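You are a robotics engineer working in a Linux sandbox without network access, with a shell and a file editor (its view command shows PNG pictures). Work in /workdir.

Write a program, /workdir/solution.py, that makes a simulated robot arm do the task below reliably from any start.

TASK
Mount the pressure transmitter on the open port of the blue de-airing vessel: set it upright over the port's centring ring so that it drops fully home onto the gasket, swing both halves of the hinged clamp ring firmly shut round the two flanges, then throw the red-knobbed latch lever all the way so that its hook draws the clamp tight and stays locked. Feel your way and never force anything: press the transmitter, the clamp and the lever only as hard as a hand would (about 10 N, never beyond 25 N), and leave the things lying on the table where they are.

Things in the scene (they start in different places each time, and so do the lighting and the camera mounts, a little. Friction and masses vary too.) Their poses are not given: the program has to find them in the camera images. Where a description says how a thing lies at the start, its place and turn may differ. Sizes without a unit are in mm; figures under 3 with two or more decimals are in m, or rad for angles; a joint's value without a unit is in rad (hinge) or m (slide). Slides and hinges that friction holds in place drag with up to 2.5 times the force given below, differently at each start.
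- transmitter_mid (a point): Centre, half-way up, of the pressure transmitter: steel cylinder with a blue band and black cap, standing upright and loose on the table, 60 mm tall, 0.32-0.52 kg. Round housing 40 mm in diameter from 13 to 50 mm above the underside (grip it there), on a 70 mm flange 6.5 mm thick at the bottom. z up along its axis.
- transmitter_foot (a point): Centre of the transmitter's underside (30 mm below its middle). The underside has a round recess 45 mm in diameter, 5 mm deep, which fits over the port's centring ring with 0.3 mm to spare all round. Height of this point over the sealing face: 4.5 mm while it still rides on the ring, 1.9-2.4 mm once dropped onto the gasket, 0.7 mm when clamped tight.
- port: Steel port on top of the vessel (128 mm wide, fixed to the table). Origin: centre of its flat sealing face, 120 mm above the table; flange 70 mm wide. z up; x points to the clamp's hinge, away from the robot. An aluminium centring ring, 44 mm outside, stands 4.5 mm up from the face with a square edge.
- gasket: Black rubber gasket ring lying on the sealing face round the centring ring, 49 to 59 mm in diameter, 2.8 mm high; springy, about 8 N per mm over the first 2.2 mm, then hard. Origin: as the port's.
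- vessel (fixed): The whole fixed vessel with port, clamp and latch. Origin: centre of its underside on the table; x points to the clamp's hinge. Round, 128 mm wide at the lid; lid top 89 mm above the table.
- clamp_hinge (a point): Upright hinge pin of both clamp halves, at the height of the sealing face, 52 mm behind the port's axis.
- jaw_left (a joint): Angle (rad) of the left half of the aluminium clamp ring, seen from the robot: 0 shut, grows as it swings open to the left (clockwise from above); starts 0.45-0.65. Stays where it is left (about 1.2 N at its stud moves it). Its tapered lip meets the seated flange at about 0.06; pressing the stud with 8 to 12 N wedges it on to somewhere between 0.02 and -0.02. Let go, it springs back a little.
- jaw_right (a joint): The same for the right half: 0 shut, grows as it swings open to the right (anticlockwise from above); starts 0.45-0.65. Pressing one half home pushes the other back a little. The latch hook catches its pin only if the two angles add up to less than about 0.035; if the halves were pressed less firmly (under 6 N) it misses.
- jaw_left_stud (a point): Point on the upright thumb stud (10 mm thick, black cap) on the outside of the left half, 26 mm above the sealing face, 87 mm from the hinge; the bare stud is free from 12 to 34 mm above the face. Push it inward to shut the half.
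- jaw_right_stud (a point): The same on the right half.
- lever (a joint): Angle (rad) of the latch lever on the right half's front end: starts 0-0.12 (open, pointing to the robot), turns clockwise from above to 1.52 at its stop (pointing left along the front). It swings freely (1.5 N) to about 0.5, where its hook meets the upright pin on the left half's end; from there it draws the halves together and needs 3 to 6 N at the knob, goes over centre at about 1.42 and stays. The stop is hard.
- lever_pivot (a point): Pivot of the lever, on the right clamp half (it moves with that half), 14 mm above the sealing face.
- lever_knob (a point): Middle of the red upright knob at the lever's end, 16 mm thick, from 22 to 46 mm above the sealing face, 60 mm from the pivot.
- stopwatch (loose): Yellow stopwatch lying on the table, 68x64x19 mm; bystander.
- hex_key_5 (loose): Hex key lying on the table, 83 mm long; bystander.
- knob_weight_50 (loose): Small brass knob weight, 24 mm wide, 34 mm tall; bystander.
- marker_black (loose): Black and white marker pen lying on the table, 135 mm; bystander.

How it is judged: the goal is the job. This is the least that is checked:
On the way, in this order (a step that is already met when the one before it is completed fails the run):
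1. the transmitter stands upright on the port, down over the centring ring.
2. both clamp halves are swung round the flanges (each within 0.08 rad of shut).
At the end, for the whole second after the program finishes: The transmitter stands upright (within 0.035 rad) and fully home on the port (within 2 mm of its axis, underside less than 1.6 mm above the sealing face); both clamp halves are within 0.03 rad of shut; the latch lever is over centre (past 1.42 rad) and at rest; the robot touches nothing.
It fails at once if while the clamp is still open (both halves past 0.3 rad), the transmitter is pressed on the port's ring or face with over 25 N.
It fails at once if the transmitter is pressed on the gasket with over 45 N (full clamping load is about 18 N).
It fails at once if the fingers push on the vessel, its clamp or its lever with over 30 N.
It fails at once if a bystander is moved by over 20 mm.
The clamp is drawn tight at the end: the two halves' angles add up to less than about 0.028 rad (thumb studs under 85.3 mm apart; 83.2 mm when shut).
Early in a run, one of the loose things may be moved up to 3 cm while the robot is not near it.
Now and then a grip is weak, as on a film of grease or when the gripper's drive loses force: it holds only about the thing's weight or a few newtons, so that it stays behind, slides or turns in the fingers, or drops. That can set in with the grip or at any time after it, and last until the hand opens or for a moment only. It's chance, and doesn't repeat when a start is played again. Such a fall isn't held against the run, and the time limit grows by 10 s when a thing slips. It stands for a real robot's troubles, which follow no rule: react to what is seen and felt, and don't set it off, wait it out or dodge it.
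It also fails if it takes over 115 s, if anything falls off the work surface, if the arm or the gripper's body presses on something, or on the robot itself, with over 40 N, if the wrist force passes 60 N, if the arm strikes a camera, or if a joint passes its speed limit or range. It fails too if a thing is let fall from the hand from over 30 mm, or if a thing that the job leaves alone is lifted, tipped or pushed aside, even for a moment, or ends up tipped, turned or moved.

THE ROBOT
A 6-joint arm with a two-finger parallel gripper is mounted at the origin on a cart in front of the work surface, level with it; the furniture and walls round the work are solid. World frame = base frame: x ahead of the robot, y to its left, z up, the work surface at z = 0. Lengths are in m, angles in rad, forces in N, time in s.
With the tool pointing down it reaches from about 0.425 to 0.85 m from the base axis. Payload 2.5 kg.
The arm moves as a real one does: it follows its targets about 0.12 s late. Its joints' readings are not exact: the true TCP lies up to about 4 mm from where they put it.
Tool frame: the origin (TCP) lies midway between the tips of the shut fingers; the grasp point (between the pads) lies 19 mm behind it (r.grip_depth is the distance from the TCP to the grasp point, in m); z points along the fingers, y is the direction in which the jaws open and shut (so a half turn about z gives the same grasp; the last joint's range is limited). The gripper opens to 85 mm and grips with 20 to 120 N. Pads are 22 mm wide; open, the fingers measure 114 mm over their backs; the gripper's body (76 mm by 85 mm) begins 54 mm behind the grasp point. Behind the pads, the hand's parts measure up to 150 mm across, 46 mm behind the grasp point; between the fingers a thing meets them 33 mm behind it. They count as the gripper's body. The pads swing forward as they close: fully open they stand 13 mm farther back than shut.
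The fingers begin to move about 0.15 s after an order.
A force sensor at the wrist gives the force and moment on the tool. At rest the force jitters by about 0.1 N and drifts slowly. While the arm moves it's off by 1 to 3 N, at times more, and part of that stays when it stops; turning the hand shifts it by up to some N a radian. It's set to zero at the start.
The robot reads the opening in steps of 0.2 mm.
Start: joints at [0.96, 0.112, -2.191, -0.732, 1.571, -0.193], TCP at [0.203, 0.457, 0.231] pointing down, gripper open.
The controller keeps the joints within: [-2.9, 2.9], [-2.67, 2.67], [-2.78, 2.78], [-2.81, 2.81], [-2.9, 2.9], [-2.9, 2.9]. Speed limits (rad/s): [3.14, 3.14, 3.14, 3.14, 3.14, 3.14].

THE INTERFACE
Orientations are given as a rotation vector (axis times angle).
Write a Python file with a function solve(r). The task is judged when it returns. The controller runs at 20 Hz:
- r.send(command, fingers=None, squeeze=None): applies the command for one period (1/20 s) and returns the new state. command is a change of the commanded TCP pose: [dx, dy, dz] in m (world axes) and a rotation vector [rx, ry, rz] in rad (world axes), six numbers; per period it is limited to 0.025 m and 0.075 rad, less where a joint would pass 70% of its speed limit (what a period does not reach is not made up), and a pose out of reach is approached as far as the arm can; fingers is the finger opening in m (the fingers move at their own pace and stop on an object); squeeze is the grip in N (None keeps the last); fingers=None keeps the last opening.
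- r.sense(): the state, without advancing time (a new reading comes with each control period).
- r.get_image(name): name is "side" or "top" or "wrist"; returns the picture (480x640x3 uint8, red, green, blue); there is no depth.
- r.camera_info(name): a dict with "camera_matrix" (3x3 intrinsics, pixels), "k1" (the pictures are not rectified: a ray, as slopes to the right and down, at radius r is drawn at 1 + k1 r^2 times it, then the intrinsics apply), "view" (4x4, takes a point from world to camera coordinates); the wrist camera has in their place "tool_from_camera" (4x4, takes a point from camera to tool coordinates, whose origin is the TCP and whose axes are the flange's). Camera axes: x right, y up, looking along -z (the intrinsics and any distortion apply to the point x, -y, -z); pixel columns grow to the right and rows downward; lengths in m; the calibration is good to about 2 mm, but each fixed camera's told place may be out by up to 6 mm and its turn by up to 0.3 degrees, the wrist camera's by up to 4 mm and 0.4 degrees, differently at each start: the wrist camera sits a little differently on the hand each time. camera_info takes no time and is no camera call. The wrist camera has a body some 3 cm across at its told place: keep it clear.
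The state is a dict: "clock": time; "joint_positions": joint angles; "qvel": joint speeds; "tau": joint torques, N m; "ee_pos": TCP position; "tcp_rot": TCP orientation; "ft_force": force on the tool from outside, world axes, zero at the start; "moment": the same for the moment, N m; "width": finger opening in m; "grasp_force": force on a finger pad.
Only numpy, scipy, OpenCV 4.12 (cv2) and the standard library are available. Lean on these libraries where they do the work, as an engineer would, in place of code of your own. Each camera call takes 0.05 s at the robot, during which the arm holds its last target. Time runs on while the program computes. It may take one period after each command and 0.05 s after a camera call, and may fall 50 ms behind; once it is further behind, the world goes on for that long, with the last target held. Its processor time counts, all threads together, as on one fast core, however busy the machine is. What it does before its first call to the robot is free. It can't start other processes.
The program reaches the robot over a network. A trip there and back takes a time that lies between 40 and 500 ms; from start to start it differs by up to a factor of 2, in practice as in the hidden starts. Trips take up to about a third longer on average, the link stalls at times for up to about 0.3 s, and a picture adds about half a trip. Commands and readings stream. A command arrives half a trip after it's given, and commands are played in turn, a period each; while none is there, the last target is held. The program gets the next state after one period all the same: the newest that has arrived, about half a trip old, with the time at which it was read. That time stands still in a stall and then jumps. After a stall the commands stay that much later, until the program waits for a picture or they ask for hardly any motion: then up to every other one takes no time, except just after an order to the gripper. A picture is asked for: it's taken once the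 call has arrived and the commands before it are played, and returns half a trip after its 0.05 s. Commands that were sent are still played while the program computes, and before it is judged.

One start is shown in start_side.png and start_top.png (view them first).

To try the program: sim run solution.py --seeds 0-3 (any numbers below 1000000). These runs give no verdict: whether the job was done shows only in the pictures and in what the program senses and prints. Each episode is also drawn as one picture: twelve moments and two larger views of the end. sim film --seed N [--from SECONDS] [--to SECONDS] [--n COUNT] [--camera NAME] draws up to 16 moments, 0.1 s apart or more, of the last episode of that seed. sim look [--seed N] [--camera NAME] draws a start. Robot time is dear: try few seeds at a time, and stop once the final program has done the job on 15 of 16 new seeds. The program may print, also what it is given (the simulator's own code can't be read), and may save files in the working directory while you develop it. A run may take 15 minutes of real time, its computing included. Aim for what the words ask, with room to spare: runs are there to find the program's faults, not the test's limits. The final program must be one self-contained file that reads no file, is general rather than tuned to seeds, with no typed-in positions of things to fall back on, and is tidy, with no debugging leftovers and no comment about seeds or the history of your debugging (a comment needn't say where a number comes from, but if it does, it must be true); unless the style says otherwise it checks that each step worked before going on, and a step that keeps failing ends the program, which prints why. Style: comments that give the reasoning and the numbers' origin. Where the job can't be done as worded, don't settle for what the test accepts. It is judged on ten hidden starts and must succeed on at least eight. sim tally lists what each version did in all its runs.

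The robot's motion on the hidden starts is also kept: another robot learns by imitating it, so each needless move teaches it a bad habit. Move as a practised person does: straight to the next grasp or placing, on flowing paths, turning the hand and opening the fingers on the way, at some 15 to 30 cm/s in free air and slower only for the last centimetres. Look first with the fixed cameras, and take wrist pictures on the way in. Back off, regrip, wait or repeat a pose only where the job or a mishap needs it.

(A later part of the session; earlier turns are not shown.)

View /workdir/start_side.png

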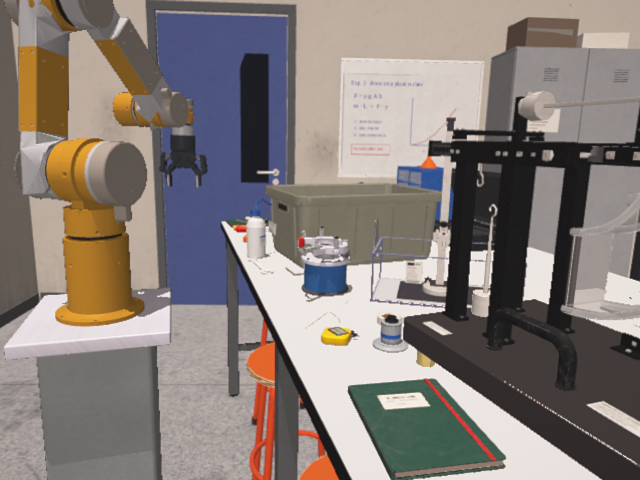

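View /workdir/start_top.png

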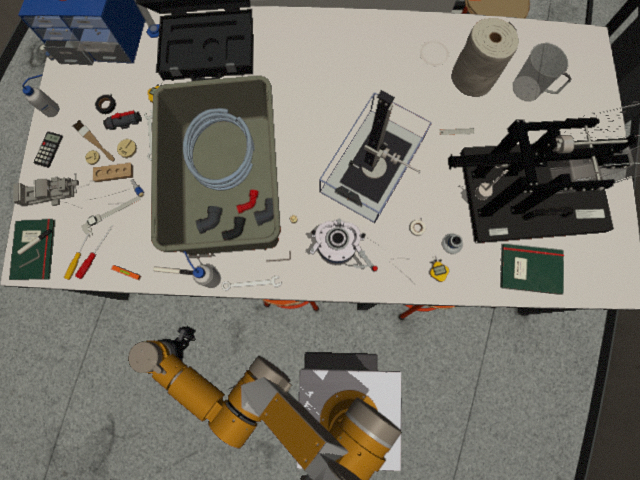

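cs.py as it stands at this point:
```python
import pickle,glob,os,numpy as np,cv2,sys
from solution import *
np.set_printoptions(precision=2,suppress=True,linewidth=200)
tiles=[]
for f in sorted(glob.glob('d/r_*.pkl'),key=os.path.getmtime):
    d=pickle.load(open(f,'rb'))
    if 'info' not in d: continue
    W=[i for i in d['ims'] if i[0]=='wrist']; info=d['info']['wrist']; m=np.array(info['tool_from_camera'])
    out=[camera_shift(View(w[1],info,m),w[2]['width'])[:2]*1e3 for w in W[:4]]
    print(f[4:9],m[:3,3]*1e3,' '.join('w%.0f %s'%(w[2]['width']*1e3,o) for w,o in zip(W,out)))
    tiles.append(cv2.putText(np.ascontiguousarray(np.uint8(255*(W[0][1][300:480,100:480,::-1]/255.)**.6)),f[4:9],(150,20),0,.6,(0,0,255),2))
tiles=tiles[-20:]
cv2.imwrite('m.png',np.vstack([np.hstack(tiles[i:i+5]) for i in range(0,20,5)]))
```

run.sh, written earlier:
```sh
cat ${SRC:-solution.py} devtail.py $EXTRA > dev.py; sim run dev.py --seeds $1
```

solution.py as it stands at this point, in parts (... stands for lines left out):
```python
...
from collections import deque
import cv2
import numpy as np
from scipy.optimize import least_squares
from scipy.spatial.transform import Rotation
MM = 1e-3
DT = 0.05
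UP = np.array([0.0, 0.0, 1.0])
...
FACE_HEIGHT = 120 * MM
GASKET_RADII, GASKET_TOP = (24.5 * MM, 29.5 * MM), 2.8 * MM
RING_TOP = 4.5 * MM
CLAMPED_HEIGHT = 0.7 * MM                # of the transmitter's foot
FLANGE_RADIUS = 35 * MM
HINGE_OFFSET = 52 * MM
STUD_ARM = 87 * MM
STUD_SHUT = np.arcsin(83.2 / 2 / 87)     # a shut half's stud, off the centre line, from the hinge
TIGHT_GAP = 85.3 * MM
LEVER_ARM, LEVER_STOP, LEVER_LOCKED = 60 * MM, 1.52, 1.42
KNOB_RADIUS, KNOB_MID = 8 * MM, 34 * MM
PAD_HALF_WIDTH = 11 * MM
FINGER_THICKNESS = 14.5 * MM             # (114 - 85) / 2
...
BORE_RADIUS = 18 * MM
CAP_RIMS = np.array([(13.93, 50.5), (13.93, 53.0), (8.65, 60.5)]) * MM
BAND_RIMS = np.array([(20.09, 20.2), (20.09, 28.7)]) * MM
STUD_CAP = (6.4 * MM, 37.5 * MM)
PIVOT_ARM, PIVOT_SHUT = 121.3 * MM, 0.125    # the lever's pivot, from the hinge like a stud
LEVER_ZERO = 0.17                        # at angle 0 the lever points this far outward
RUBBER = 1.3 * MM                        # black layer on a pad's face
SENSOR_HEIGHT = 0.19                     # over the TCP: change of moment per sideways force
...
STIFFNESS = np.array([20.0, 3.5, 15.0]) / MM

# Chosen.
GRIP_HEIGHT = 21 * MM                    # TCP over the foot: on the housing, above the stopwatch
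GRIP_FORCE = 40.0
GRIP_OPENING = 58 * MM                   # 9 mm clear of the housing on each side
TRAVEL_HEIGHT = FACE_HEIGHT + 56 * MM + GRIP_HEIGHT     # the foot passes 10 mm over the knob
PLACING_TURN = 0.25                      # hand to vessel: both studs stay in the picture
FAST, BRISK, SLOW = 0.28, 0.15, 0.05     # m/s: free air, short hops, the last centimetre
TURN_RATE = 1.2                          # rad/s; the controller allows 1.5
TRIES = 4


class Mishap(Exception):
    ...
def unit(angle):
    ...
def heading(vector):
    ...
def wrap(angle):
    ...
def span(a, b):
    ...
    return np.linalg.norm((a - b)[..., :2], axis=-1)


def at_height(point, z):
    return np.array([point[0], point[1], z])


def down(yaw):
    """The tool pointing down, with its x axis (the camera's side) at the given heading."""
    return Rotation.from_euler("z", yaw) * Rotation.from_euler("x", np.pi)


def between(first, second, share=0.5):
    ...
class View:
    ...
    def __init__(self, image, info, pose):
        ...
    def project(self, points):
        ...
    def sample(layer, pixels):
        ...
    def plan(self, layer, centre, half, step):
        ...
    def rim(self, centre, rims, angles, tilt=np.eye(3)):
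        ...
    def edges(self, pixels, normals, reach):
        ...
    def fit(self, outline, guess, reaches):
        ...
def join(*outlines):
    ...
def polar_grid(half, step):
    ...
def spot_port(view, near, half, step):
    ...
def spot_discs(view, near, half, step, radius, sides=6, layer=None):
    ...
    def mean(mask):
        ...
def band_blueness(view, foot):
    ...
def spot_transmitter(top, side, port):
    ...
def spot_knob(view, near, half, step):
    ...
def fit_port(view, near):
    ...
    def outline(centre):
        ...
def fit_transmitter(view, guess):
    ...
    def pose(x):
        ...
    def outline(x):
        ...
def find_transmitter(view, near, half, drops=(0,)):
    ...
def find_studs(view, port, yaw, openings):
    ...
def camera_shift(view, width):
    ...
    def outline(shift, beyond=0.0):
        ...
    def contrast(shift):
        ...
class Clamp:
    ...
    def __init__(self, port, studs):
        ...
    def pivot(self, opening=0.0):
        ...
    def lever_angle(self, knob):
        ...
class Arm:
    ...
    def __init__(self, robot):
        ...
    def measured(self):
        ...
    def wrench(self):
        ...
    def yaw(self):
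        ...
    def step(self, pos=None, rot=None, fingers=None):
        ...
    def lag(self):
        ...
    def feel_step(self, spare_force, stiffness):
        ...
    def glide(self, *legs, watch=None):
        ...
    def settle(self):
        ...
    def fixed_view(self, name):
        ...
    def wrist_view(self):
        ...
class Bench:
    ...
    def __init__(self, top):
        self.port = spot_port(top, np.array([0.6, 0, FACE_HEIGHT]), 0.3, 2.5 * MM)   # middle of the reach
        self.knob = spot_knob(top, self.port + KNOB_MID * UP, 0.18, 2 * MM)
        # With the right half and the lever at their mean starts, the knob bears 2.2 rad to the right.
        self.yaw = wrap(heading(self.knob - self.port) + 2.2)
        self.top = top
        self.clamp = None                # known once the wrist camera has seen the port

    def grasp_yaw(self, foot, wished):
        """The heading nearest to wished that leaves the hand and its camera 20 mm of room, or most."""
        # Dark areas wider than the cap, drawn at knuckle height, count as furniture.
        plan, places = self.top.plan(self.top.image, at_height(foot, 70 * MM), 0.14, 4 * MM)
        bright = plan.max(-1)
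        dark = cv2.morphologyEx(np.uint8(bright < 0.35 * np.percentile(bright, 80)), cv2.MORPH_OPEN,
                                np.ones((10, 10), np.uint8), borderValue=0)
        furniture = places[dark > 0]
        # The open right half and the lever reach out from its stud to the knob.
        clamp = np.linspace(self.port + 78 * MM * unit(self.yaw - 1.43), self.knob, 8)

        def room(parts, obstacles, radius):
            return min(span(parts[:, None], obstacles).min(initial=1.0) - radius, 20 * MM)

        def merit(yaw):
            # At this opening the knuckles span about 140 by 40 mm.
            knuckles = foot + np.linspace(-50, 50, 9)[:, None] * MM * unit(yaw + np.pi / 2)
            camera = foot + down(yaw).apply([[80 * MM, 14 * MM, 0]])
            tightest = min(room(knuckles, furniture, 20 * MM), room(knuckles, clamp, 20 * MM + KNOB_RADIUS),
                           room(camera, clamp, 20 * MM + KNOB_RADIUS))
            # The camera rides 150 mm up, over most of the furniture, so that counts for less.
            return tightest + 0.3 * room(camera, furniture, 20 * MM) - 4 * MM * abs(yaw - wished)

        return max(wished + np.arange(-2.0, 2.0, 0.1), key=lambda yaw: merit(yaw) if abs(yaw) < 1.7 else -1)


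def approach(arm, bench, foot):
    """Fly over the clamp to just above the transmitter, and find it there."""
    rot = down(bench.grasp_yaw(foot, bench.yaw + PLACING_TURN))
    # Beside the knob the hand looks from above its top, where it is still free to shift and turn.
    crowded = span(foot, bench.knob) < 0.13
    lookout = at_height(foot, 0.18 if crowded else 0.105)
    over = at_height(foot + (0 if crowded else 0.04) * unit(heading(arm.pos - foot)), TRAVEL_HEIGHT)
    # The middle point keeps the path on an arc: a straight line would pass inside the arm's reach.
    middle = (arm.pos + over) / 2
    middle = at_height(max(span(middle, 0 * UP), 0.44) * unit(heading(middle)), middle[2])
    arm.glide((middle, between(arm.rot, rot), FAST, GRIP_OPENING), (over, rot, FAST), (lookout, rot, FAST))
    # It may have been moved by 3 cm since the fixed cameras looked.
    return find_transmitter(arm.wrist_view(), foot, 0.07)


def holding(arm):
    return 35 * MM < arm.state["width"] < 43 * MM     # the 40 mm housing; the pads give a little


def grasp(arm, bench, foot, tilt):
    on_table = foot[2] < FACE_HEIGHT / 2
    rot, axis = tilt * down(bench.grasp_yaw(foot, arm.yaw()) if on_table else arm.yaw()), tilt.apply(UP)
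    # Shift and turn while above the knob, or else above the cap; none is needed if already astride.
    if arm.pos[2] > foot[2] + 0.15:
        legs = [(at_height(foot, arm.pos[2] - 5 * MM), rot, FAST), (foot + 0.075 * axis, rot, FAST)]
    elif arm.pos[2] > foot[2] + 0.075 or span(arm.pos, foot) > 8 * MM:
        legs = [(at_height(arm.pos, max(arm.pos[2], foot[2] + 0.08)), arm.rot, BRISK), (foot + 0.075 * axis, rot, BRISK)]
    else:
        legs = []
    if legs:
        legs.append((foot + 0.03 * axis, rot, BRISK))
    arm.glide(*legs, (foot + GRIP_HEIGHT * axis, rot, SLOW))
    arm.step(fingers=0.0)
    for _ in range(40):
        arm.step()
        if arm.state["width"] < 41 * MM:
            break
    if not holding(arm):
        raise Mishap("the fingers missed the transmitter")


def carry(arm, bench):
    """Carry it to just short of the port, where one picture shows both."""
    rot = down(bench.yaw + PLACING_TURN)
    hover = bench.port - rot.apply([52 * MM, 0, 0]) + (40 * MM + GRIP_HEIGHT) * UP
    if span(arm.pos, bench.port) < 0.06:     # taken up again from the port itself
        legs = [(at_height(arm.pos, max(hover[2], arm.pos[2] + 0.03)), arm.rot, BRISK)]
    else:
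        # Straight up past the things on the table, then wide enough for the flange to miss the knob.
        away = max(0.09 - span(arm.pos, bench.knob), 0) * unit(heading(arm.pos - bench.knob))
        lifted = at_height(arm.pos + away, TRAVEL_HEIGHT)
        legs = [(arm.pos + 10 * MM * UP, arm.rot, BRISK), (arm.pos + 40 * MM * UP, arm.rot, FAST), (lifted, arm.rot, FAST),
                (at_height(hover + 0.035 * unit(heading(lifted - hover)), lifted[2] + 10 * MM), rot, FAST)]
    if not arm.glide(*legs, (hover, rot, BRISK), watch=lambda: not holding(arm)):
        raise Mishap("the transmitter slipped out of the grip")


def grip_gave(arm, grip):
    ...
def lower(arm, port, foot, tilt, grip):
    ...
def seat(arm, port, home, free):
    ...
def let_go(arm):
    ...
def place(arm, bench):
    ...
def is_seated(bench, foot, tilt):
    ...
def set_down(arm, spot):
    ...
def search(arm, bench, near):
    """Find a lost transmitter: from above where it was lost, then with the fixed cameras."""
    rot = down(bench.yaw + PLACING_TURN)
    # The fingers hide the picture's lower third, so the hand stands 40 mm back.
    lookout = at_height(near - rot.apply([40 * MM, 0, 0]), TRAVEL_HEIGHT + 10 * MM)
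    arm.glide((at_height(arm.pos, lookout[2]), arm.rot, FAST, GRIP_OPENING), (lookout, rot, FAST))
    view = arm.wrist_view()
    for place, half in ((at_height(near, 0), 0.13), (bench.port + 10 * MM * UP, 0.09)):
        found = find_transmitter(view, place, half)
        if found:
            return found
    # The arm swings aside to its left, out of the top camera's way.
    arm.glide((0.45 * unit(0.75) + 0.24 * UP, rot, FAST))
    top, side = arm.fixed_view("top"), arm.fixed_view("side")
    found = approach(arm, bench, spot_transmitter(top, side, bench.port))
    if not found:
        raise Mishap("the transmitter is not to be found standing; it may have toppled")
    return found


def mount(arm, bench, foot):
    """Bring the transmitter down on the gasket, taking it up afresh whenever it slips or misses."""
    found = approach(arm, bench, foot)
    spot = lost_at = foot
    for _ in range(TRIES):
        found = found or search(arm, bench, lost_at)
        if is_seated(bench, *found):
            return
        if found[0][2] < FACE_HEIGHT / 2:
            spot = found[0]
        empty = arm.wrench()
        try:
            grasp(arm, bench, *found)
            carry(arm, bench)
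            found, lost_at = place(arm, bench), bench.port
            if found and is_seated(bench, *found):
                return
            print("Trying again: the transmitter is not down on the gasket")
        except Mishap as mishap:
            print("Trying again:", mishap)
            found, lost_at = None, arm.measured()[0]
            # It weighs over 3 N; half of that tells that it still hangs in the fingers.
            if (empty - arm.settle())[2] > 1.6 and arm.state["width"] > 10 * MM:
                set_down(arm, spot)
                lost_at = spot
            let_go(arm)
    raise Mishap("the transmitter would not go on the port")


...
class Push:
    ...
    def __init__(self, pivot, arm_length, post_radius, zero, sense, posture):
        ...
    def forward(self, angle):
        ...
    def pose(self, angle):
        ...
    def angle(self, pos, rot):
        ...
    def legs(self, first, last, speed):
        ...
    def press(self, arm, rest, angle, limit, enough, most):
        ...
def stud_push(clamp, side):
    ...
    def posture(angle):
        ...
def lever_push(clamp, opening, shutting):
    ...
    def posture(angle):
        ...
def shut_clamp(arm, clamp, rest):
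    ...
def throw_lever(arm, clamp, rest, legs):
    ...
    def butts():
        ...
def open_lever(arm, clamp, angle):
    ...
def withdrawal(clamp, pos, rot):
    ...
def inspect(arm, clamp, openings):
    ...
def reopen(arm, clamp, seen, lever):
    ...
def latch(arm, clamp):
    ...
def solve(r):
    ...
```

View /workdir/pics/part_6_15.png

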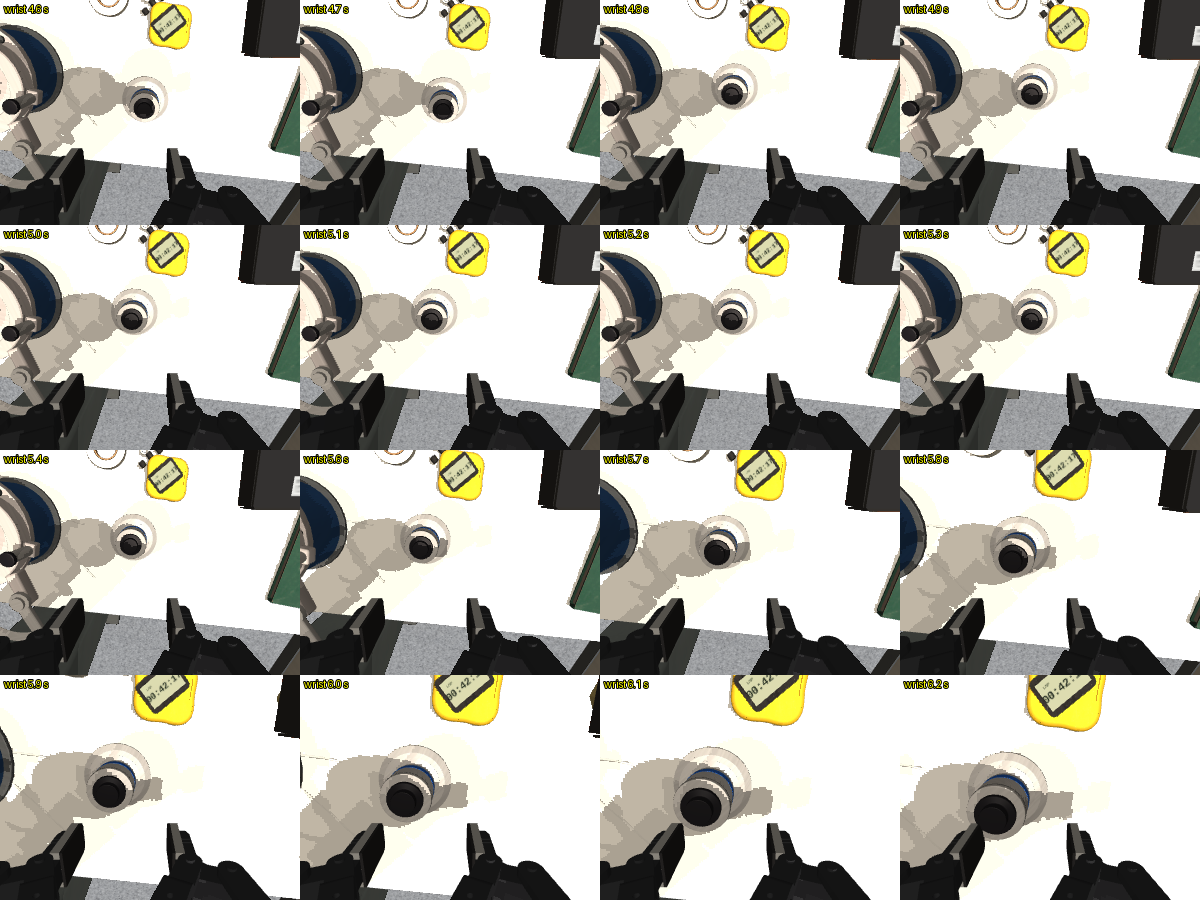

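```bash
cd /workdir && python3 - <<'E'
import pickle,cv2,numpy as np
d=pickle.load(open('d/r_f3e0a.pkl','rb'))
t,s=d['ims'][0][1],d['ims'][1][1]
g=lambda a:np.uint8(255*(a[...,::-1]/255.)**.55)
a=cv2.resize(g(t[90:300,420:630]),None,fx=4.5,fy=4.5,interpolation=cv2.INTER_CUBIC)
b=cv2.resize(g(s[200:410,350:560]),None,fx=4.5,fy=4.5,interpolation=cv2.INTER_CUBIC)
cv2.imwrite('m.png',np.hstack([a,b]))
print(np.linalg.inv(d['info']['top']['view'])[:3,3],np.linalg.inv(d['info']['side']['view'])[:3,3]); print(t[272,530],t[222,500],t[230,560],t[280,440])
E
cat geo3.py; ls d | grep -v r_ | head; ls pics | head -20
```

View /workdir/m.png

```text
[0.25185283 0.09079429 1.39595284] [ 0.16697777 -1.17090842  0.40039175]
[54 76 60] [123 111  99] [225 211 191] [222 211 191]
exec(open('geo2.py').read().split("X,Y=")[0])
def tri(a,b):
    o1,d1=ray(d['info']['top'],220+a[0]/8-.5,140+a[1]/8-.5);o2,d2=ray(d['info']['side'],255+b[0]/8-.5,165+b[1]/8-.5)
    t=np.linalg.lstsq(np.c_[d1,-d2],o2-o1,rcond=None)[0]; return o1+t[0]*d1,o2+t[1]*d2
for n,a,b in (('tote',(500,690),(500,210)),('tote corner',(470,775),(410,212)),('caseR',(1295,548),(1018,635)),('caseL',(818,283),(1060,505)),('dialR',(1120,400),(1008,378)),('dialL',(990,338),(1030,350)),('port',(1280,700),(820,643))): print(n,tri(a,b))
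for uv in ((452,0),(500,690),(400,805),(0,845)):
    o,dd=ray(d['info']['top'],220+uv[0]/8-.5,140+uv[1]/8-.5); print(o+dd*(.22-o[2])/dd[2])
from solution import *
I=d['info']; sift=cv2.SIFT_create(); g0=cv2.cvtColor(d['top'],cv2.COLOR_RGB2GRAY); m=np.zeros_like(g0); m[20:300,100:560]=1; k0,d0=sift.detectAndCompute(g0,m)
out=[]
for s in range(80):
    im=cv2.imread(f'd/top_{s}.png'); k,dd=sift.detectAndCompute(cv2.cvtColor(im,cv2.COLOR_BGR2GRAY),None)
    ms=[a for a,b in cv2.BFMatcher().knnMatch(d0,dd,2) if a.distance<.8*b.distance]
    H,_=cv2.findHomography(np.float32([k[a.trainIdx].pt for a in ms]),np.float32([k0[a.queryIdx].pt for a in ms]),cv2.RANSAC,1.5)
    top=View(cv2.warpPerspective(im,H,(640,480))[...,::-1],I['top'],np.linalg.inv(I['top']['view']))
    try: b=Bench(top)
    except Mishap: print("knob",s); continue
    f=spot_transmitter(top,top,b.port)
    out.append([s,*b.port[:2],b.yaw,span(b.knob,b.port),*f[:2],span(f,b.knob),b.grasp_yaw(f,b.yaw+.25)])
out=np.array(out); np.save('d/dist.npy',out); print(out[np.argsort(out[:,2])])
E.pkl
dist.npy
ex0.pkl
ex2.pkl
ex3.pkl
fk.npy
side_0.png
side_1.png
side_10.png
side_11.png
film_11_1.png
film_11_2.png
film_11_3.png
film_11_4.png
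film_15_2.png
film_15_3.png
film_15_4.png
film_15_5.png
film_16_61.png
film_17_25.png
film_18_78.png
film_19_27.png
film_1_0.png
film_20_79.png
film_21_23.png
film_22_27.png
film_24_6.png
film_24_7.png
film_25_8.png
film_26_9.png
```

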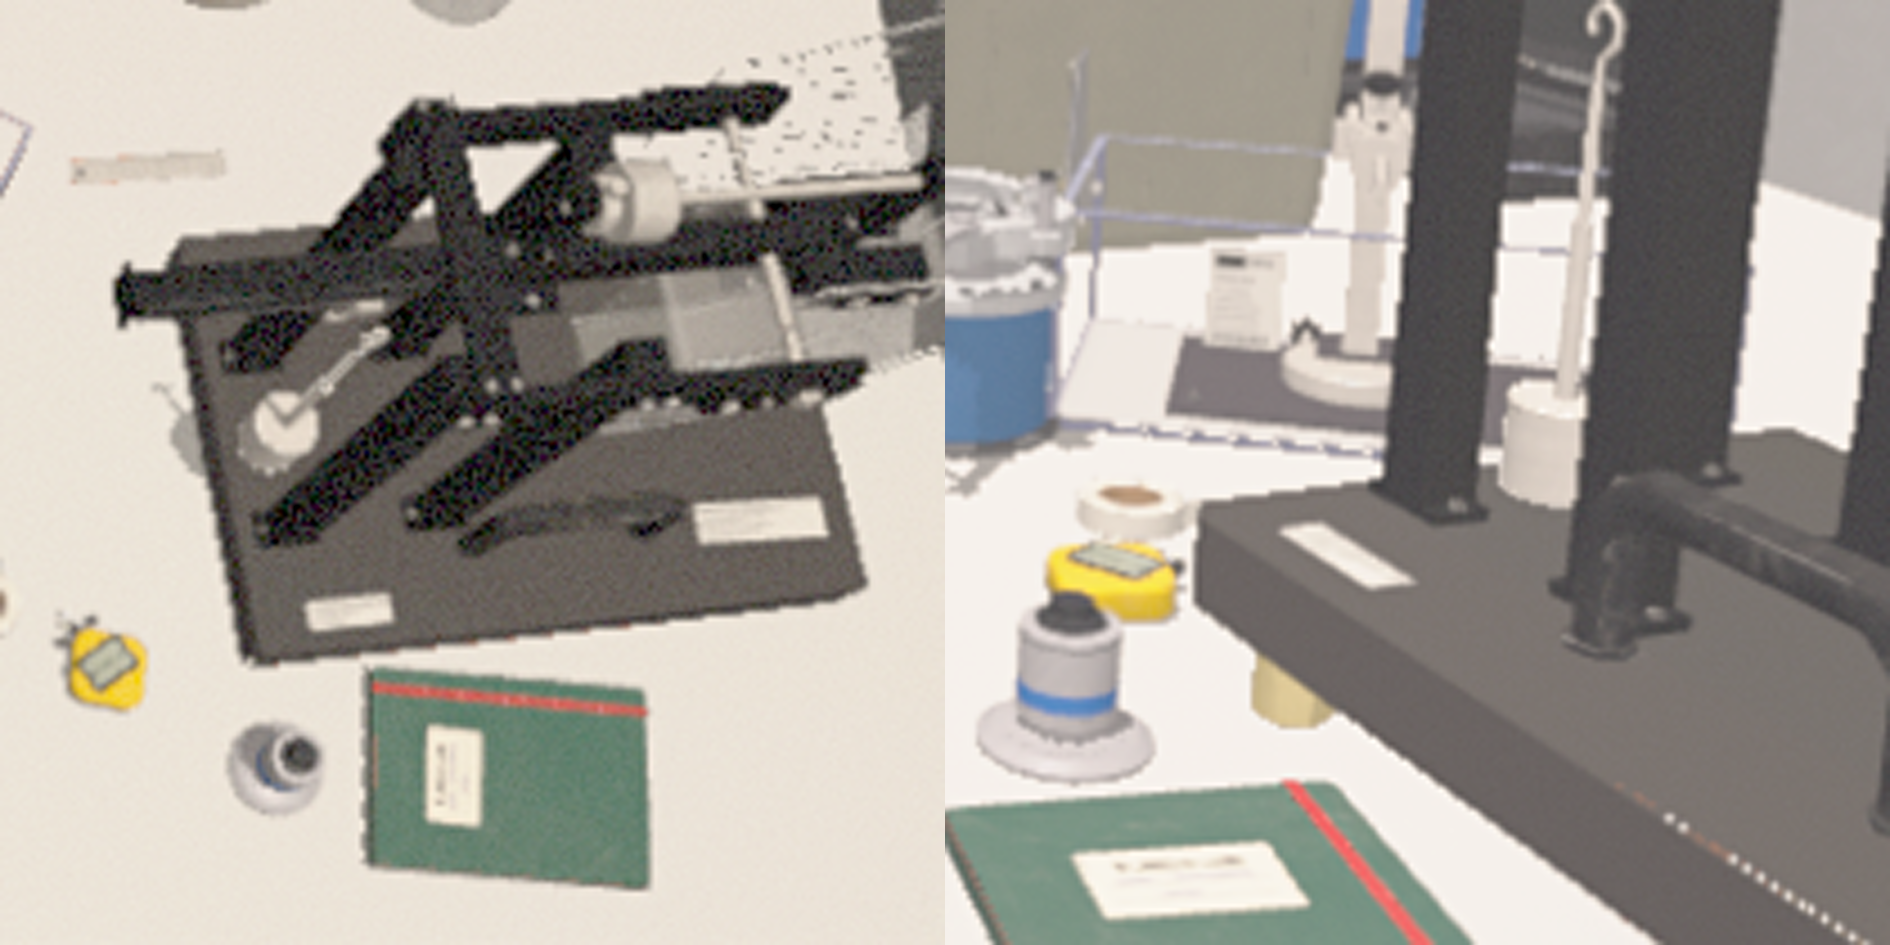

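```bash
cd /workdir && python3 - <<'E'
s=open('solution.py').read()
s=s.replace('''        # Dark areas wider than the cap, drawn at knuckle height, count as furniture.
        plan, places = self.top.plan(self.top.image, at_height(foot, 70 * MM), 0.14, 4 * MM)
        bright = plan.max(-1)
        dark = cv2.morphologyEx(np.uint8(bright < 0.35 * np.percentile(bright, 80)), cv2.MORPH_OPEN,
                                np.ones((10, 10), np.uint8), borderValue=0)
        furniture = places[dark > 0]
''','''        # Black areas wider than the cap, drawn at the height of the black apparatus's base, count as
        # furniture. The green notebook is as dark, but lower than the fingertips go.
        plan, places = self.top.plan(self.top.image, at_height(foot, 70 * MM), 0.14, 4 * MM)
        plan = cv2.blur(plan, (2, 2)) / np.percentile(plan, 80, axis=(0, 1))     # the table reads 1
        black = (plan.max(-1) < 0.35) & (plan[..., 1] - plan[..., 0] < 0.04)
        furniture = places[cv2.morphologyEx(np.uint8(black), cv2.MORPH_OPEN, np.ones((9, 9), np.uint8), borderValue=0) > 0]
''')
open('solution.py','w').write(s)
E
cat > gy.py <<'E'
import pickle,glob,os,numpy as np,cv2
from solution import *
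np.set_printoptions(precision=3,suppress=True,linewidth=200)
d=pickle.load(open('d/r_f3e0a.pkl','rb')); I=d['info']
def ray(i,u,v):
    K=np.array(i['camera_matrix']); p=cv2.undistortPoints(np.array([[[u,v]]],float),K,np.array([i['k1'],0,0,0]))[0,0]
    P=np.linalg.inv(i['view']); return P[:3,3],P[:3,:3]@[p[0],-p[1],-1]
def tri(a,b):
    o1,d1=ray(I['top'],420+a[0]/4.5-.5,90+a[1]/4.5-.5);o2,d2=ray(I['side'],350+(b[0]-945)/4.5-.5,200+b[1]/4.5-.5)
    t=np.linalg.lstsq(np.c_[d1,-d2],o2-o1,rcond=None)[0]; return (o1+t[0]*d1+o2+t[1]*d2)/2
print('corner',tri((258,655),(1203,510)),'upright',tri((268,535),(1420,505)),'label',tri((348,612),(1347,555)),'cap',tri((298,753),(1072,605)))
for uv in ((258,655),(865,585),(182,240)):
    o,dd=ray(I['top'],420+uv[0]/4.5-.5,90+uv[1]/4.5-.5); print(o+dd*(.07-o[2])/dd[2])
D=np.load('d/dist.npy'); print(D[:,5:7].min(0),D[:,5:7].max(0)); print(D[np.argsort(-D[:,5])][:12,[0,5,6]])
E
python3 gy.py
```

```text
corner [ 0.563 -0.388  0.072] upright [ 0.652 -0.403  0.073] label [ 0.592 -0.454  0.077] cap [ 0.495 -0.419  0.05 ]
[ 0.562 -0.389  0.07 ]
[ 0.617 -0.855  0.07 ]
[ 0.877 -0.357  0.07 ]
[ 0.411 -0.433] [ 0.603 -0.196]
[[ 2.     0.603 -0.304]
 [ 0.     0.594 -0.327]
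 [61.     0.573 -0.332]
 [75.     0.564 -0.325]
 [79.     0.562 -0.332]
 [69.     0.559 -0.301]
 [59.     0.553 -0.323]
 [76.     0.539 -0.278]
 [23.     0.537 -0.315]
 [48.     0.537 -0.292]
 [30.     0.531 -0.279]
 [64.     0.527 -0.326]]
```

```bash
cd /workdir && cat > gy2.py <<'E'
import pickle,glob,os,numpy as np,cv2
from solution import *
np.set_printoptions(precision=3,suppress=True,linewidth=200)
poly=np.float32([(562.5,-388.5),(617,-855),(930,-820),(877,-357)]); upr=np.array([660,-408.]); book=np.float32([(535,-478),(525,-700),(370,-700),(380,-470)])
def dist(p): return -cv2.pointPolygonTest(poly,(float(p[0]),float(p[1])),True)
def clear(f,y):
    a,b=unit(y)[:2],unit(y+np.pi/2)[:2]
    k=min(dist(f+i*a+j*b) for i in(-17,0,17) for j in np.linspace(-62,62,13))
    cam=f+down(y).apply([80,14,0])[:2]
    return k,np.linalg.norm(cam-upr)-20-18
rng=np.random.default_rng(0); D=np.load('d/dist.npy'); out=[];tiles=[]
for f in sorted(glob.glob('d/r_*.pkl'),key=os.path.getmtime):
    d=pickle.load(open(f,'rb'))
    if 'info' not in d: continue
    I=d['info']; top=View(d['ims'][0][1],I['top'],np.linalg.inv(I['top']['view'])); b=Bench(top); b.knob=b.port+[0,.1,0]; b.port=b.port+[0,.2,0]
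    n=0
    while n<40:
        p=D[rng.integers(80),5:7]*1e3+rng.uniform(-15,15,2)+unit(rng.uniform(0,7))[:2]*rng.uniform(0,30)
        if not 36<dist(p)<100 or cv2.pointPolygonTest(book,tuple(map(float,p)),True)>-30: continue
        n+=1; y=b.grasp_yaw(np.r_[p,0]/1e3,rng.uniform(0,.5)); best=max(min(clear(p,t)) for t in np.arange(-1.7,1.7,.1))
        out.append([*p,dist(p),y,*clear(p,y),best])
    plan,_=top.plan(top.image,np.array([.53,-.42,.07]),.14,.004); plan=cv2.blur(plan,(2,2))/np.percentile(plan,80,axis=(0,1))
    blk=(plan.max(-1)<.35)&(plan[...,1]-plan[...,0]<.04); m=cv2.morphologyEx(np.uint8(blk),cv2.MORPH_OPEN,np.ones((9,9),np.uint8),borderValue=0)
    t=np.uint8(np.clip(plan[...,::-1]*200,0,255)); t[m>0,2]=200; tiles.append(cv2.resize(t[::-1,::-1],None,fx=3,fy=3,interpolation=0))
out=np.array(out); print(len(out),(out[:,4]<0).mean(),(out[:,4]<5).mean(),(out[:,5]<5).mean()); print(out[np.argsort(out[:,4:6].min(1))][:20].round(1))
tiles+= [tiles[0]*0]*(-len(tiles)%8); cv2.imwrite('m.png',np.vstack([np.hstack(tiles[i:i+8]) for i in range(0,len(tiles),8)]))
E
python3 gy2.py
```

View /workdir/m.png

```text
920 0.0 0.0 0.0
[[ 533.3 -331.7   63.9    0.     9.8   42.5   46.9]
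 [ 523.5 -354.    52.1    0.2   11.6   41.9   35.2]
 [ 519.4 -326.1   75.9    0.3   12.1   71.2   58.9]
 [ 524.4 -333.4   67.     0.1   13.    52.2   50. ]
 [ 511.1 -363.3   57.3    0.4   13.1   57.8   40.3]
 [ 527.7 -321.8   75.2    0.1   14.1   56.3   58.2]
 [ 533.4 -319.    75.4   -0.    14.6   49.8   58.4]
 [ 508.4 -369.2   57.4    0.5   14.9   57.7   40.4]
 [ 509.  -365.4   58.3    0.4   15.5   57.8   41.3]
 [ 518.4 -326.4   76.2    0.2   16.    65.    59.2]
 [ 521.3 -325.6   75.2    0.1   16.5   59.8   58.2]
 [ 518.9 -336.1   68.1    0.2   16.6   55.6   51.2]
 [ 539.  -356.6   39.6    1.7   16.8  137.1   22.8]
 [ 503.  -363.4   64.6    0.5   16.9   69.3   47.6]
 [ 525.3 -389.8   37.2   -0.    20.2   16.9   19.3]
 [ 531.1 -334.2   62.7   -0.    17.    36.8   45.7]
 [ 520.8 -324.1   76.7    0.1   17.    61.9   59.7]
 [ 535.8 -355.5   42.5    1.6   17.1  139.    25.6]
 [ 535.1 -317.7   75.9   -0.1   17.1   46.    58.9]
 [ 525.9 -397.9   37.5   -0.    19.2   17.2   18.7]]
```

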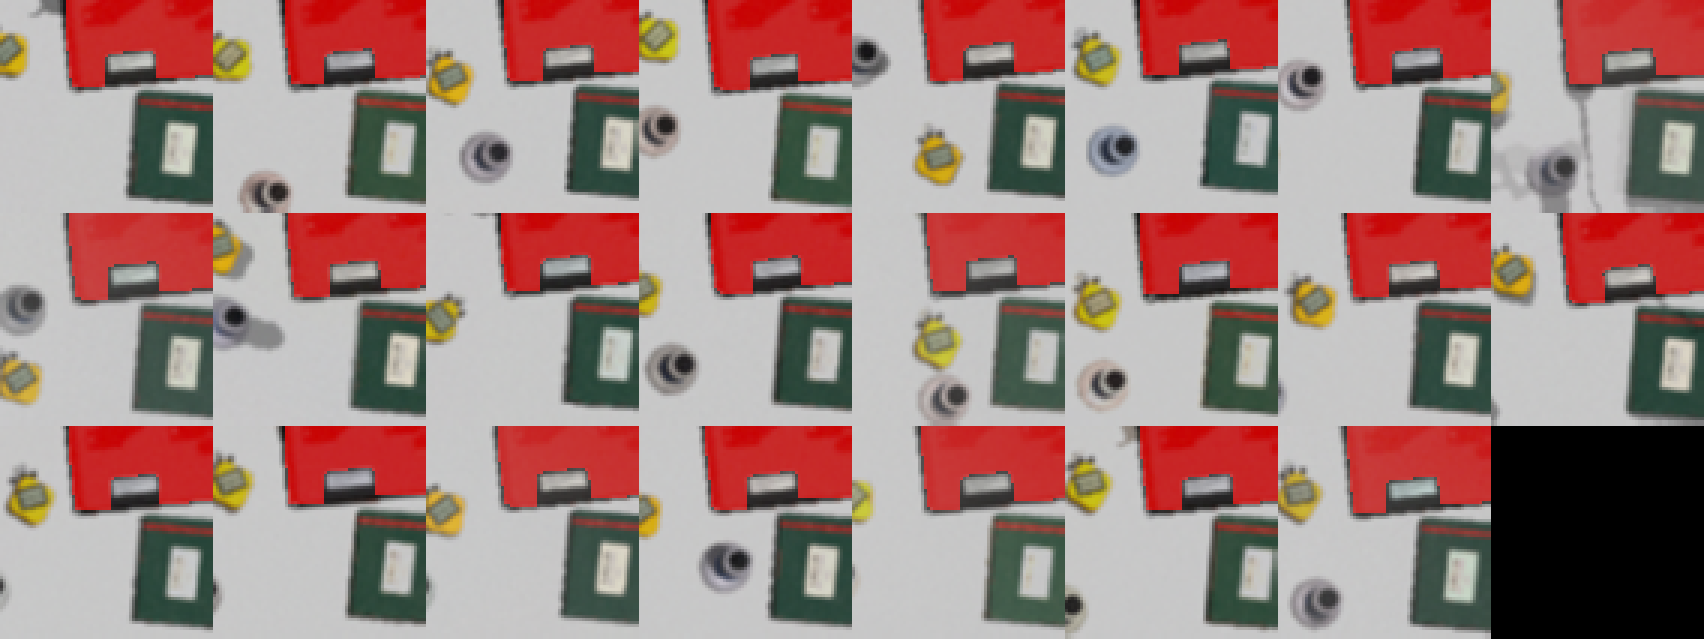

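```bash
cd /workdir && python3 - <<'E'
s=open('solution.py').read()
a=s.index('    def grasp_yaw(self, foot, wished):'); b=s.index('        # The open right half and the lever reach')
s=s[:a]+'''    def furniture(self, near):
        """Points round near that are taken up by black areas wider than the transmitter's cap."""
        # Drawn at the height of the black apparatus's base, 70 mm by both fixed cameras.
        plan, places = self.top.plan(self.top.image, at_height(near, 70 * MM), 0.14, 4 * MM)
        plan = cv2.blur(plan, (2, 2)) / np.percentile(plan, 80, axis=(0, 1))     # the table reads 1
        # The green notebook is as dark, but lower than the fingertips go.
        black = np.uint8((plan.max(-1) < 0.4) & (plan[..., 1] - plan[..., 0] < 0.04))
        black = cv2.morphologyEx(black, cv2.MORPH_OPEN, np.ones((9, 9), np.uint8), borderValue=0)
        for contour in cv2.findContours(black, cv2.RETR_EXTERNAL, cv2.CHAIN_APPROX_SIMPLE)[0]:
            cv2.fillConvexPoly(black, cv2.convexHull(contour), 1)                # white labels too
        return places[black > 0]

    def beside_knob(self, point):
        """Whether the hand, some 90 mm from axis to corner, may touch the clamp when it moves here."""
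        return span(point, self.knob) < 0.13

    def grasp_yaw(self, foot, wished):
        """The heading nearest to wished that leaves the hand and its camera 20 mm of room, or most."""
        furniture = self.furniture(foot)
'''+s[b:]
s=s.replace("# The camera rides 150 mm up, over most of the furniture","# The camera rides 165 mm up, over most of the furniture")
a=s.index('def approach('); b=s.index('def holding(')
s=s[:a]+'''def approach(arm, bench, foot):
    """Fly over the clamp to just above the transmitter, and find it there.

    It may be moved by 3 cm until the hand is near, so only a picture from close by is trusted."""
    rot = down(bench.grasp_yaw(foot, bench.yaw + PLACING_TURN))
    shortcut = 0 if bench.beside_knob(foot) else min(0.04, span(arm.pos, foot))
    over = at_height(foot + shortcut * unit(heading(arm.pos - foot)), TRAVEL_HEIGHT)
    # The middle point keeps the path on an arc: a straight line would pass inside the arm's reach.
    middle = (arm.pos + over) / 2
    middle = at_height(max(span(middle, 0 * UP), min(span(over, 0 * UP), 0.44)) * unit(heading(middle)), middle[2])
    arm.glide((middle, between(arm.rot, rot), FAST, GRIP_OPENING), (over, rot, FAST),
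              (at_height(foot, LOOKOUT_HEIGHT), rot, FAST))
    return find_transmitter(arm.wrist_view(), foot, 0.07)


'''+s[b:]
a=s.index("    # Shift and turn while above the knob, or else"); b=s.index("    if legs:\n        legs.append")
s=s[:a]+'''    changed = span(arm.pos, foot) > 12 * MM or (rot * arm.rot.inv()).magnitude() > 0.15
    # Shift and turn above the knob where that is near, else above the cap; astride it, neither.
    if on_table and changed and (bench.beside_knob(foot) or arm.pos[2] > TRAVEL_HEIGHT):
        height = max(arm.pos[2], TRAVEL_HEIGHT - 10 * MM)
        legs = [(at_height(arm.pos, height), arm.rot, FAST), (at_height(foot, height), rot, FAST),
                (foot + 0.075 * axis, rot, FAST)]
    elif arm.pos[2] > foot[2] + 0.075 or span(arm.pos, foot) > 8 * MM:
        legs = [(at_height(arm.pos, max(arm.pos[2], foot[2] + 0.08)), arm.rot, BRISK), (foot + 0.075 * axis, rot, BRISK)]
    else:
        legs = []
'''+s[b:]
s=s.replace('''        legs = [(arm.pos + 10 * MM * UP, arm.rot, BRISK), (arm.pos + 40 * MM * UP, arm.rot, FAST), (lifted, arm.rot, FAST),
''','''        legs = [(arm.pos + 10 * MM * UP, arm.rot, BRISK), (arm.pos + aside + 30 * MM * UP, arm.rot, FAST),
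                (arm.pos + aside + 45 * MM * UP, arm.rot, FAST), (lifted, arm.rot, FAST),
''')
s=s.replace('''        # Straight up past the things on the table, then wide enough for the flange to miss the knob.
        away = max(0.09 - span(arm.pos, bench.knob), 0) * unit(heading(arm.pos - bench.knob))
        lifted = at_height(arm.pos + away, TRAVEL_HEIGHT)
''','''        # Up past the things on the table, and wide enough for the flange to miss furniture and knob.
        aside = away_from(bench.furniture(arm.pos), arm.pos, FLANGE_RADIUS + 12 * MM)
        lifted = at_height(arm.pos + aside + away_from(bench.knob[None], arm.pos, 0.09), TRAVEL_HEIGHT)
''')
s=s.replace('''def down(yaw):''','''def away_from(obstacles, point, distance):
    """The level shift that takes the point so far from the nearest of the obstacles."""
    nearest = min(obstacles, key=lambda obstacle: span(obstacle, point), default=point + 1)
    return max(distance - span(nearest, point), 0) * unit(heading(point - nearest))


def down(yaw):''')
s=s.replace('''PLACING_TURN =''','''LOOKOUT_HEIGHT = 0.1                     # 40 mm over the cap: all of a 3 cm shift stays in view
PLACING_TURN =''')
open('solution.py','w').write(s)
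E
cat >> gy.py <<'E'
o1,d1=ray(I['top'],420+122/4.5-.5,90+292/4.5-.5);o2,d2=ray(I['side'],437,142)
t=np.linalg.lstsq(np.c_[d1,-d2],o2-o1,rcond=None)[0]; print('beam',o1+t[0]*d1,o2+t[1]*d2)
E
python3 gy.py | tail -1; python3 gy2.py | head -8
cat > gy3.py <<'E'
import pickle,numpy as np,cv2
from solution import *
I=pickle.load(open('d/r_f3e0a.pkl','rb'))['info']; n=[]
for s in range(80):
    b=Bench.__new__(Bench); b.top=View(cv2.imread(f'd/top_{s}.png')[...,::-1],I['top'],np.linalg.inv(I['top']['view']))
    f=b.furniture(np.array([.53,-.42,0])); n.append((len(f),int(f[:,0].min()*1e3) if len(f) else 0))
print(n)
E
python3 gy3.py
```

```text
beam [ 0.698 -0.215  0.381] [ 0.694 -0.213  0.378]
920 0.0 0.0 0.0
[[ 533.3 -331.7   63.9    0.     9.8   42.5   46.9]
 [ 511.1 -363.3   57.3    0.4   13.1   57.8   40.3]
 [ 533.4 -319.    75.4   -0.    14.6   49.8   58.4]
 [ 508.4 -369.2   57.4    0.5   14.9   57.7   40.4]
 [ 525.9 -326.4   72.1    0.1   15.5   52.5   55.2]
 [ 519.4 -326.1   75.9    0.2   15.5   64.2   58.9]
 [ 518.4 -326.4   76.2    0.2   16.    65.    59.2]
[(1173, 566), (487, 606), (521, 602), (667, 594), (686, 590), (837, 590), (1119, 582), (628, 598), (154, 622), (1540, 538), (830, 594), (1429, 550), (1416, 562), (397, 610), (1286, 562), (1423, 546), (993, 586), (451, 602), (1483, 546), (1204, 574), (854, 594), (1629, 550), (1426, 554), (1376, 570), (892, 590), (1261, 574), (1533, 550), (1237, 578), (257, 618), (1479, 550), (1113, 578), (247, 618), (1246, 574), (2021, 498), (457, 610), (1149, 578), (1504, 542), (1352, 558), (1770, 510), (479, 602), (1863, 490), (1441, 554), (1837, 526), (634, 594), (989, 582), (1196, 574), (492, 598), (410, 602), (800, 590), (1365, 554), (1285, 566), (1242, 578), (1144, 578), (1873, 490), (575, 598), (0, 0), (1077, 586), (1730, 518), (1199, 582), (142, 626), (972, 582), (508, 598), (1593, 542), (1214, 566), (1262, 558), (1116, 582), (1070, 582), (1115, 570), (1703, 542), (1253, 574), (109, 634), (976, 590), (1279, 574), (539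, 606), (1324, 558), (547, 602), (714, 590), (1001, 590), (1383, 558), (1644, 546)]
```

```bash
cd /workdir && python3 - <<'E'
s=open('solution.py').read()
s=s.replace("LOOKOUT_HEIGHT = 0.1                     # 40 mm over the cap: all of a 3 cm shift stays in view","LOOKOUT_HEIGHT = 0.105                   # fingertips 45 mm over the transmitter on the table")
s=s.replace("span(arm.pos, foot) > 12 * MM or (rot","span(arm.pos, foot) > 15 * MM or (rot")
s=s.replace('''    if on_table and changed and (bench.beside_knob(foot) or arm.pos[2] > TRAVEL_HEIGHT):
        height = max(arm.pos[2], TRAVEL_HEIGHT - 10 * MM)
        legs = [(at_height(arm.pos, height), arm.rot, FAST), (at_height(foot, height), rot, FAST),
''','''    if on_table and changed and (bench.beside_knob(foot) or bench.beside_knob(arm.pos)):
        legs = [(at_height(arm.pos, TRAVEL_HEIGHT), arm.rot, FAST), (at_height(foot, TRAVEL_HEIGHT), rot, FAST),
''')
s=s.replace('''    for place, half in ((at_height(near, 0), 0.13), (bench.port + 10 * MM * UP, 0.09)):
        found = find_transmitter(view, place, half)
        if found:
            return found
''','''    found = find_transmitter(view, at_height(near, 0), 0.13) or find_transmitter(view, bench.port + 10 * MM * UP, 0.09)
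    if found:
        return found if on_vessel(found[0]) else approach(arm, bench, found[0]) or found
''')
s=s.replace('''    on_table = foot[2] < FACE_HEIGHT / 2
''','''    on_table = not on_vessel(foot)
''')
s=s.replace("if found[0][2] < FACE_HEIGHT / 2:","if not on_vessel(found[0]):")
s=s.replace('''def holding(arm):''','''def on_vessel(foot):
    return foot[2] > FACE_HEIGHT / 2


def holding(arm):''')
open('solution.py','w').write(s)
E
sed -i 's/\[.53,-.42,0\]/[.62,-.47,0]/' gy3.py; python3 gy3.py | tr -d '(' | tr ')' '\n' | awk -F, '{print $2+0}' | sort -n | head -5; bash run.sh 14-15;  bash run.sh 27
```

```text
0
564
1637
1899
2038
seed 14: ran (35.58 s, 0.7 s of it while the program computed)
  peaks (forces smoothed over 0.04 s; joint_speed as a share of its limit): {'wrist_N': 11.05, 'joint_speed': 0.37}
  printed:
    Studs 83.5 mm apart, lever at 1.49 rad.
    Done: the transmitter is mounted and the clamp is locked.
      5.2 0.05 camera_shift [ 1.97 -1.09  0.  ]
      5.4 0.14 find_transmitter [ 511.52 -434.78    2.1 ] [0. 0. 0.]
     10.0 0.08 find_transmitter [524.62 -67.27 159.11] [0. 0. 0.]
     10.0 0.05 fit_port [573.65 -55.4  121.33]
     15.8 0.08 find_transmitter [573.56 -55.35 123.66] [0. 0. 0.]
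     34.1 0.09 find_transmitter [575.05 -55.86 123.42] [0. 0. 0.]
    - 4.9s 4N| grasp 1.6s 20N| carry 2.5s 6N| lower 1.1s 4N| seat 3.6s 3N| let_go 0.2s 2N| shut_clamp 5.5s 11N| shut_clamp* 4.8s 9N| throw_lever 5.8s 11N| throw_lever* 1.4s 9N|
    seat end F [-0.8   0.36 -0.81] qmax [0.96 0.95 2.49 1.54 2.06 2.47]
    log f3e0a
seed 15: ran (34.03 s, 0.69 s of it while the program computed)
  peaks (forces smoothed over 0.04 s; joint_speed as a share of its limit): {'wrist_N': 20.36, 'joint_speed': 0.38}
  printed:
    Studs 83.1 mm apart, lever at 1.50 rad.
    Done: the transmitter is mounted and the clamp is locked.
      5.1 0.05 camera_shift [2.39 5.44 0.  ]
      5.2 0.10 find_transmitter [ 478.23 -282.38    3.53] [0. 0. 0.]
      9.6 0.09 find_transmitter [445.87 -95.47 158.54] [0. 0. 0.]
      9.6 0.06 fit_port [500.65 -93.77 122.32]
     15.2 0.10 find_transmitter [500.7  -94.05 125.05] [0. 0. 0.]
     32.5 0.10 find_transmitter [496.5  -92.4  125.01] [0. 0. 0.]
    - 4.5s 5N| grasp 1.6s 8N| carry 1.8s 11N| lower 1.1s 5N| seat 3.4s 5N| let_go 0.2s 2N| shut_clamp 5.5s 10N| shut_clamp* 4.8s 10N| throw_lever 5.7s 21N| throw_lever* 0.6s 19N|
    seat end F [-0.2  -1.92 -1.67] qmax [0.96 0.83 2.64 1.75 2.08 2.71]
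    log f46d5
seed 14 drawn, picture: /workdir/pics/film_40_14.png
seed 15 drawn, picture: /workdir/pics/film_40_15.png
2 run
seed 27: ran (34.58 s, 0.64 s of it while the program computed)
  peaks (forces smoothed over 0.04 s; joint_speed as a share of its limit): {'wrist_N': 10.72, 'joint_speed': 0.38}
  printed:
    Studs 83.6 mm apart, lever at 1.52 rad.
    Done: the transmitter is mounted and the clamp is locked.
      5.0 0.05 camera_shift [ 0.32 -2.36  0.  ]
      5.0 0.11 find_transmitter [ 528.96 -247.5     0.57] [0. 0. 0.]
     10.2 0.10 find_transmitter [524.18 -74.82 158.29] [0. 0. 0.]
     10.2 0.04 fit_port [570.05 -63.25 118.94]
     15.4 0.09 find_transmitter [569.84 -63.03 121.47] [0. 0. 0.]
     32.9 0.08 find_transmitter [570.66 -62.99 120.57] [0. 0. 0.]
    - 4.4s 5N| grasp 2.1s 4N| carry 2.3s 8N| lower 1.1s 4N| seat 3.0s 4N| let_go 0.2s 2N| shut_clamp 5.5s 11N| shut_clamp* 3.7s 11N| throw_lever 5.8s 9N| throw_lever* 1.9s 8N|
    seat end F [-1.07  0.7  -1.01] qmax [0.96 0.86 2.49 1.59 2.06 2.74]
    log ea7dc
seed 27 drawn, picture: /workdir/pics/film_41_27.png
1 run
```

```bash
cd /workdir && python3 cs.py | grep -E "f46d5|f3e0a"; python3 - <<'E'
import pickle,cv2,numpy as np
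from solution import *
rows=[]
for h in ('f46d5','45fad'):
  d=pickle.load(open(f'd/r_{h}.pkl','rb')); W=[i for i in d['ims'] if i[0]=='wrist']; info=d['info']['wrist']; m=np.array(info['tool_from_camera']); t=[]
  for w in (W[0],W[2]):
    v=View(w[1],info,m); sh=camera_shift(v,w[2]['width']); im=cv2.resize(np.uint8(255*np.clip(w[1][310:430,120:430,::-1]/140.,0,1)**.7),None,fx=3,fy=3,interpolation=cv2.INTER_CUBIC)
    for side in (1,-1):
        for p in v.project(np.linspace(-40,-18,6)[:,None]*MM*UP+[PAD_HALF_WIDTH-sh[0],side*(w[2]['width']/2+RUBBER)-sh[1],0]): cv2.circle(im,tuple(int(x) for x in (p-[120,310]+.5)*3),1,(0,0,255),-1)
    t.append(im)
  rows.append(np.hstack(t))
cv2.imwrite('m.png',np.vstack(rows))
E
```

View /workdir/m.png

```text
f46d5 [  79.31   13.73 -143.64] w58 [2.39 5.44] w39 [-0.71  3.34] w58 [-0.49  3.42] w0 [0. 0.]
f3e0a [  79.31   13.73 -143.65] w58 [ 1.97 -1.09] w39 [ 1.63 -1.16] w58 [ 2.   -1.08] w0 [0. 0.]
```

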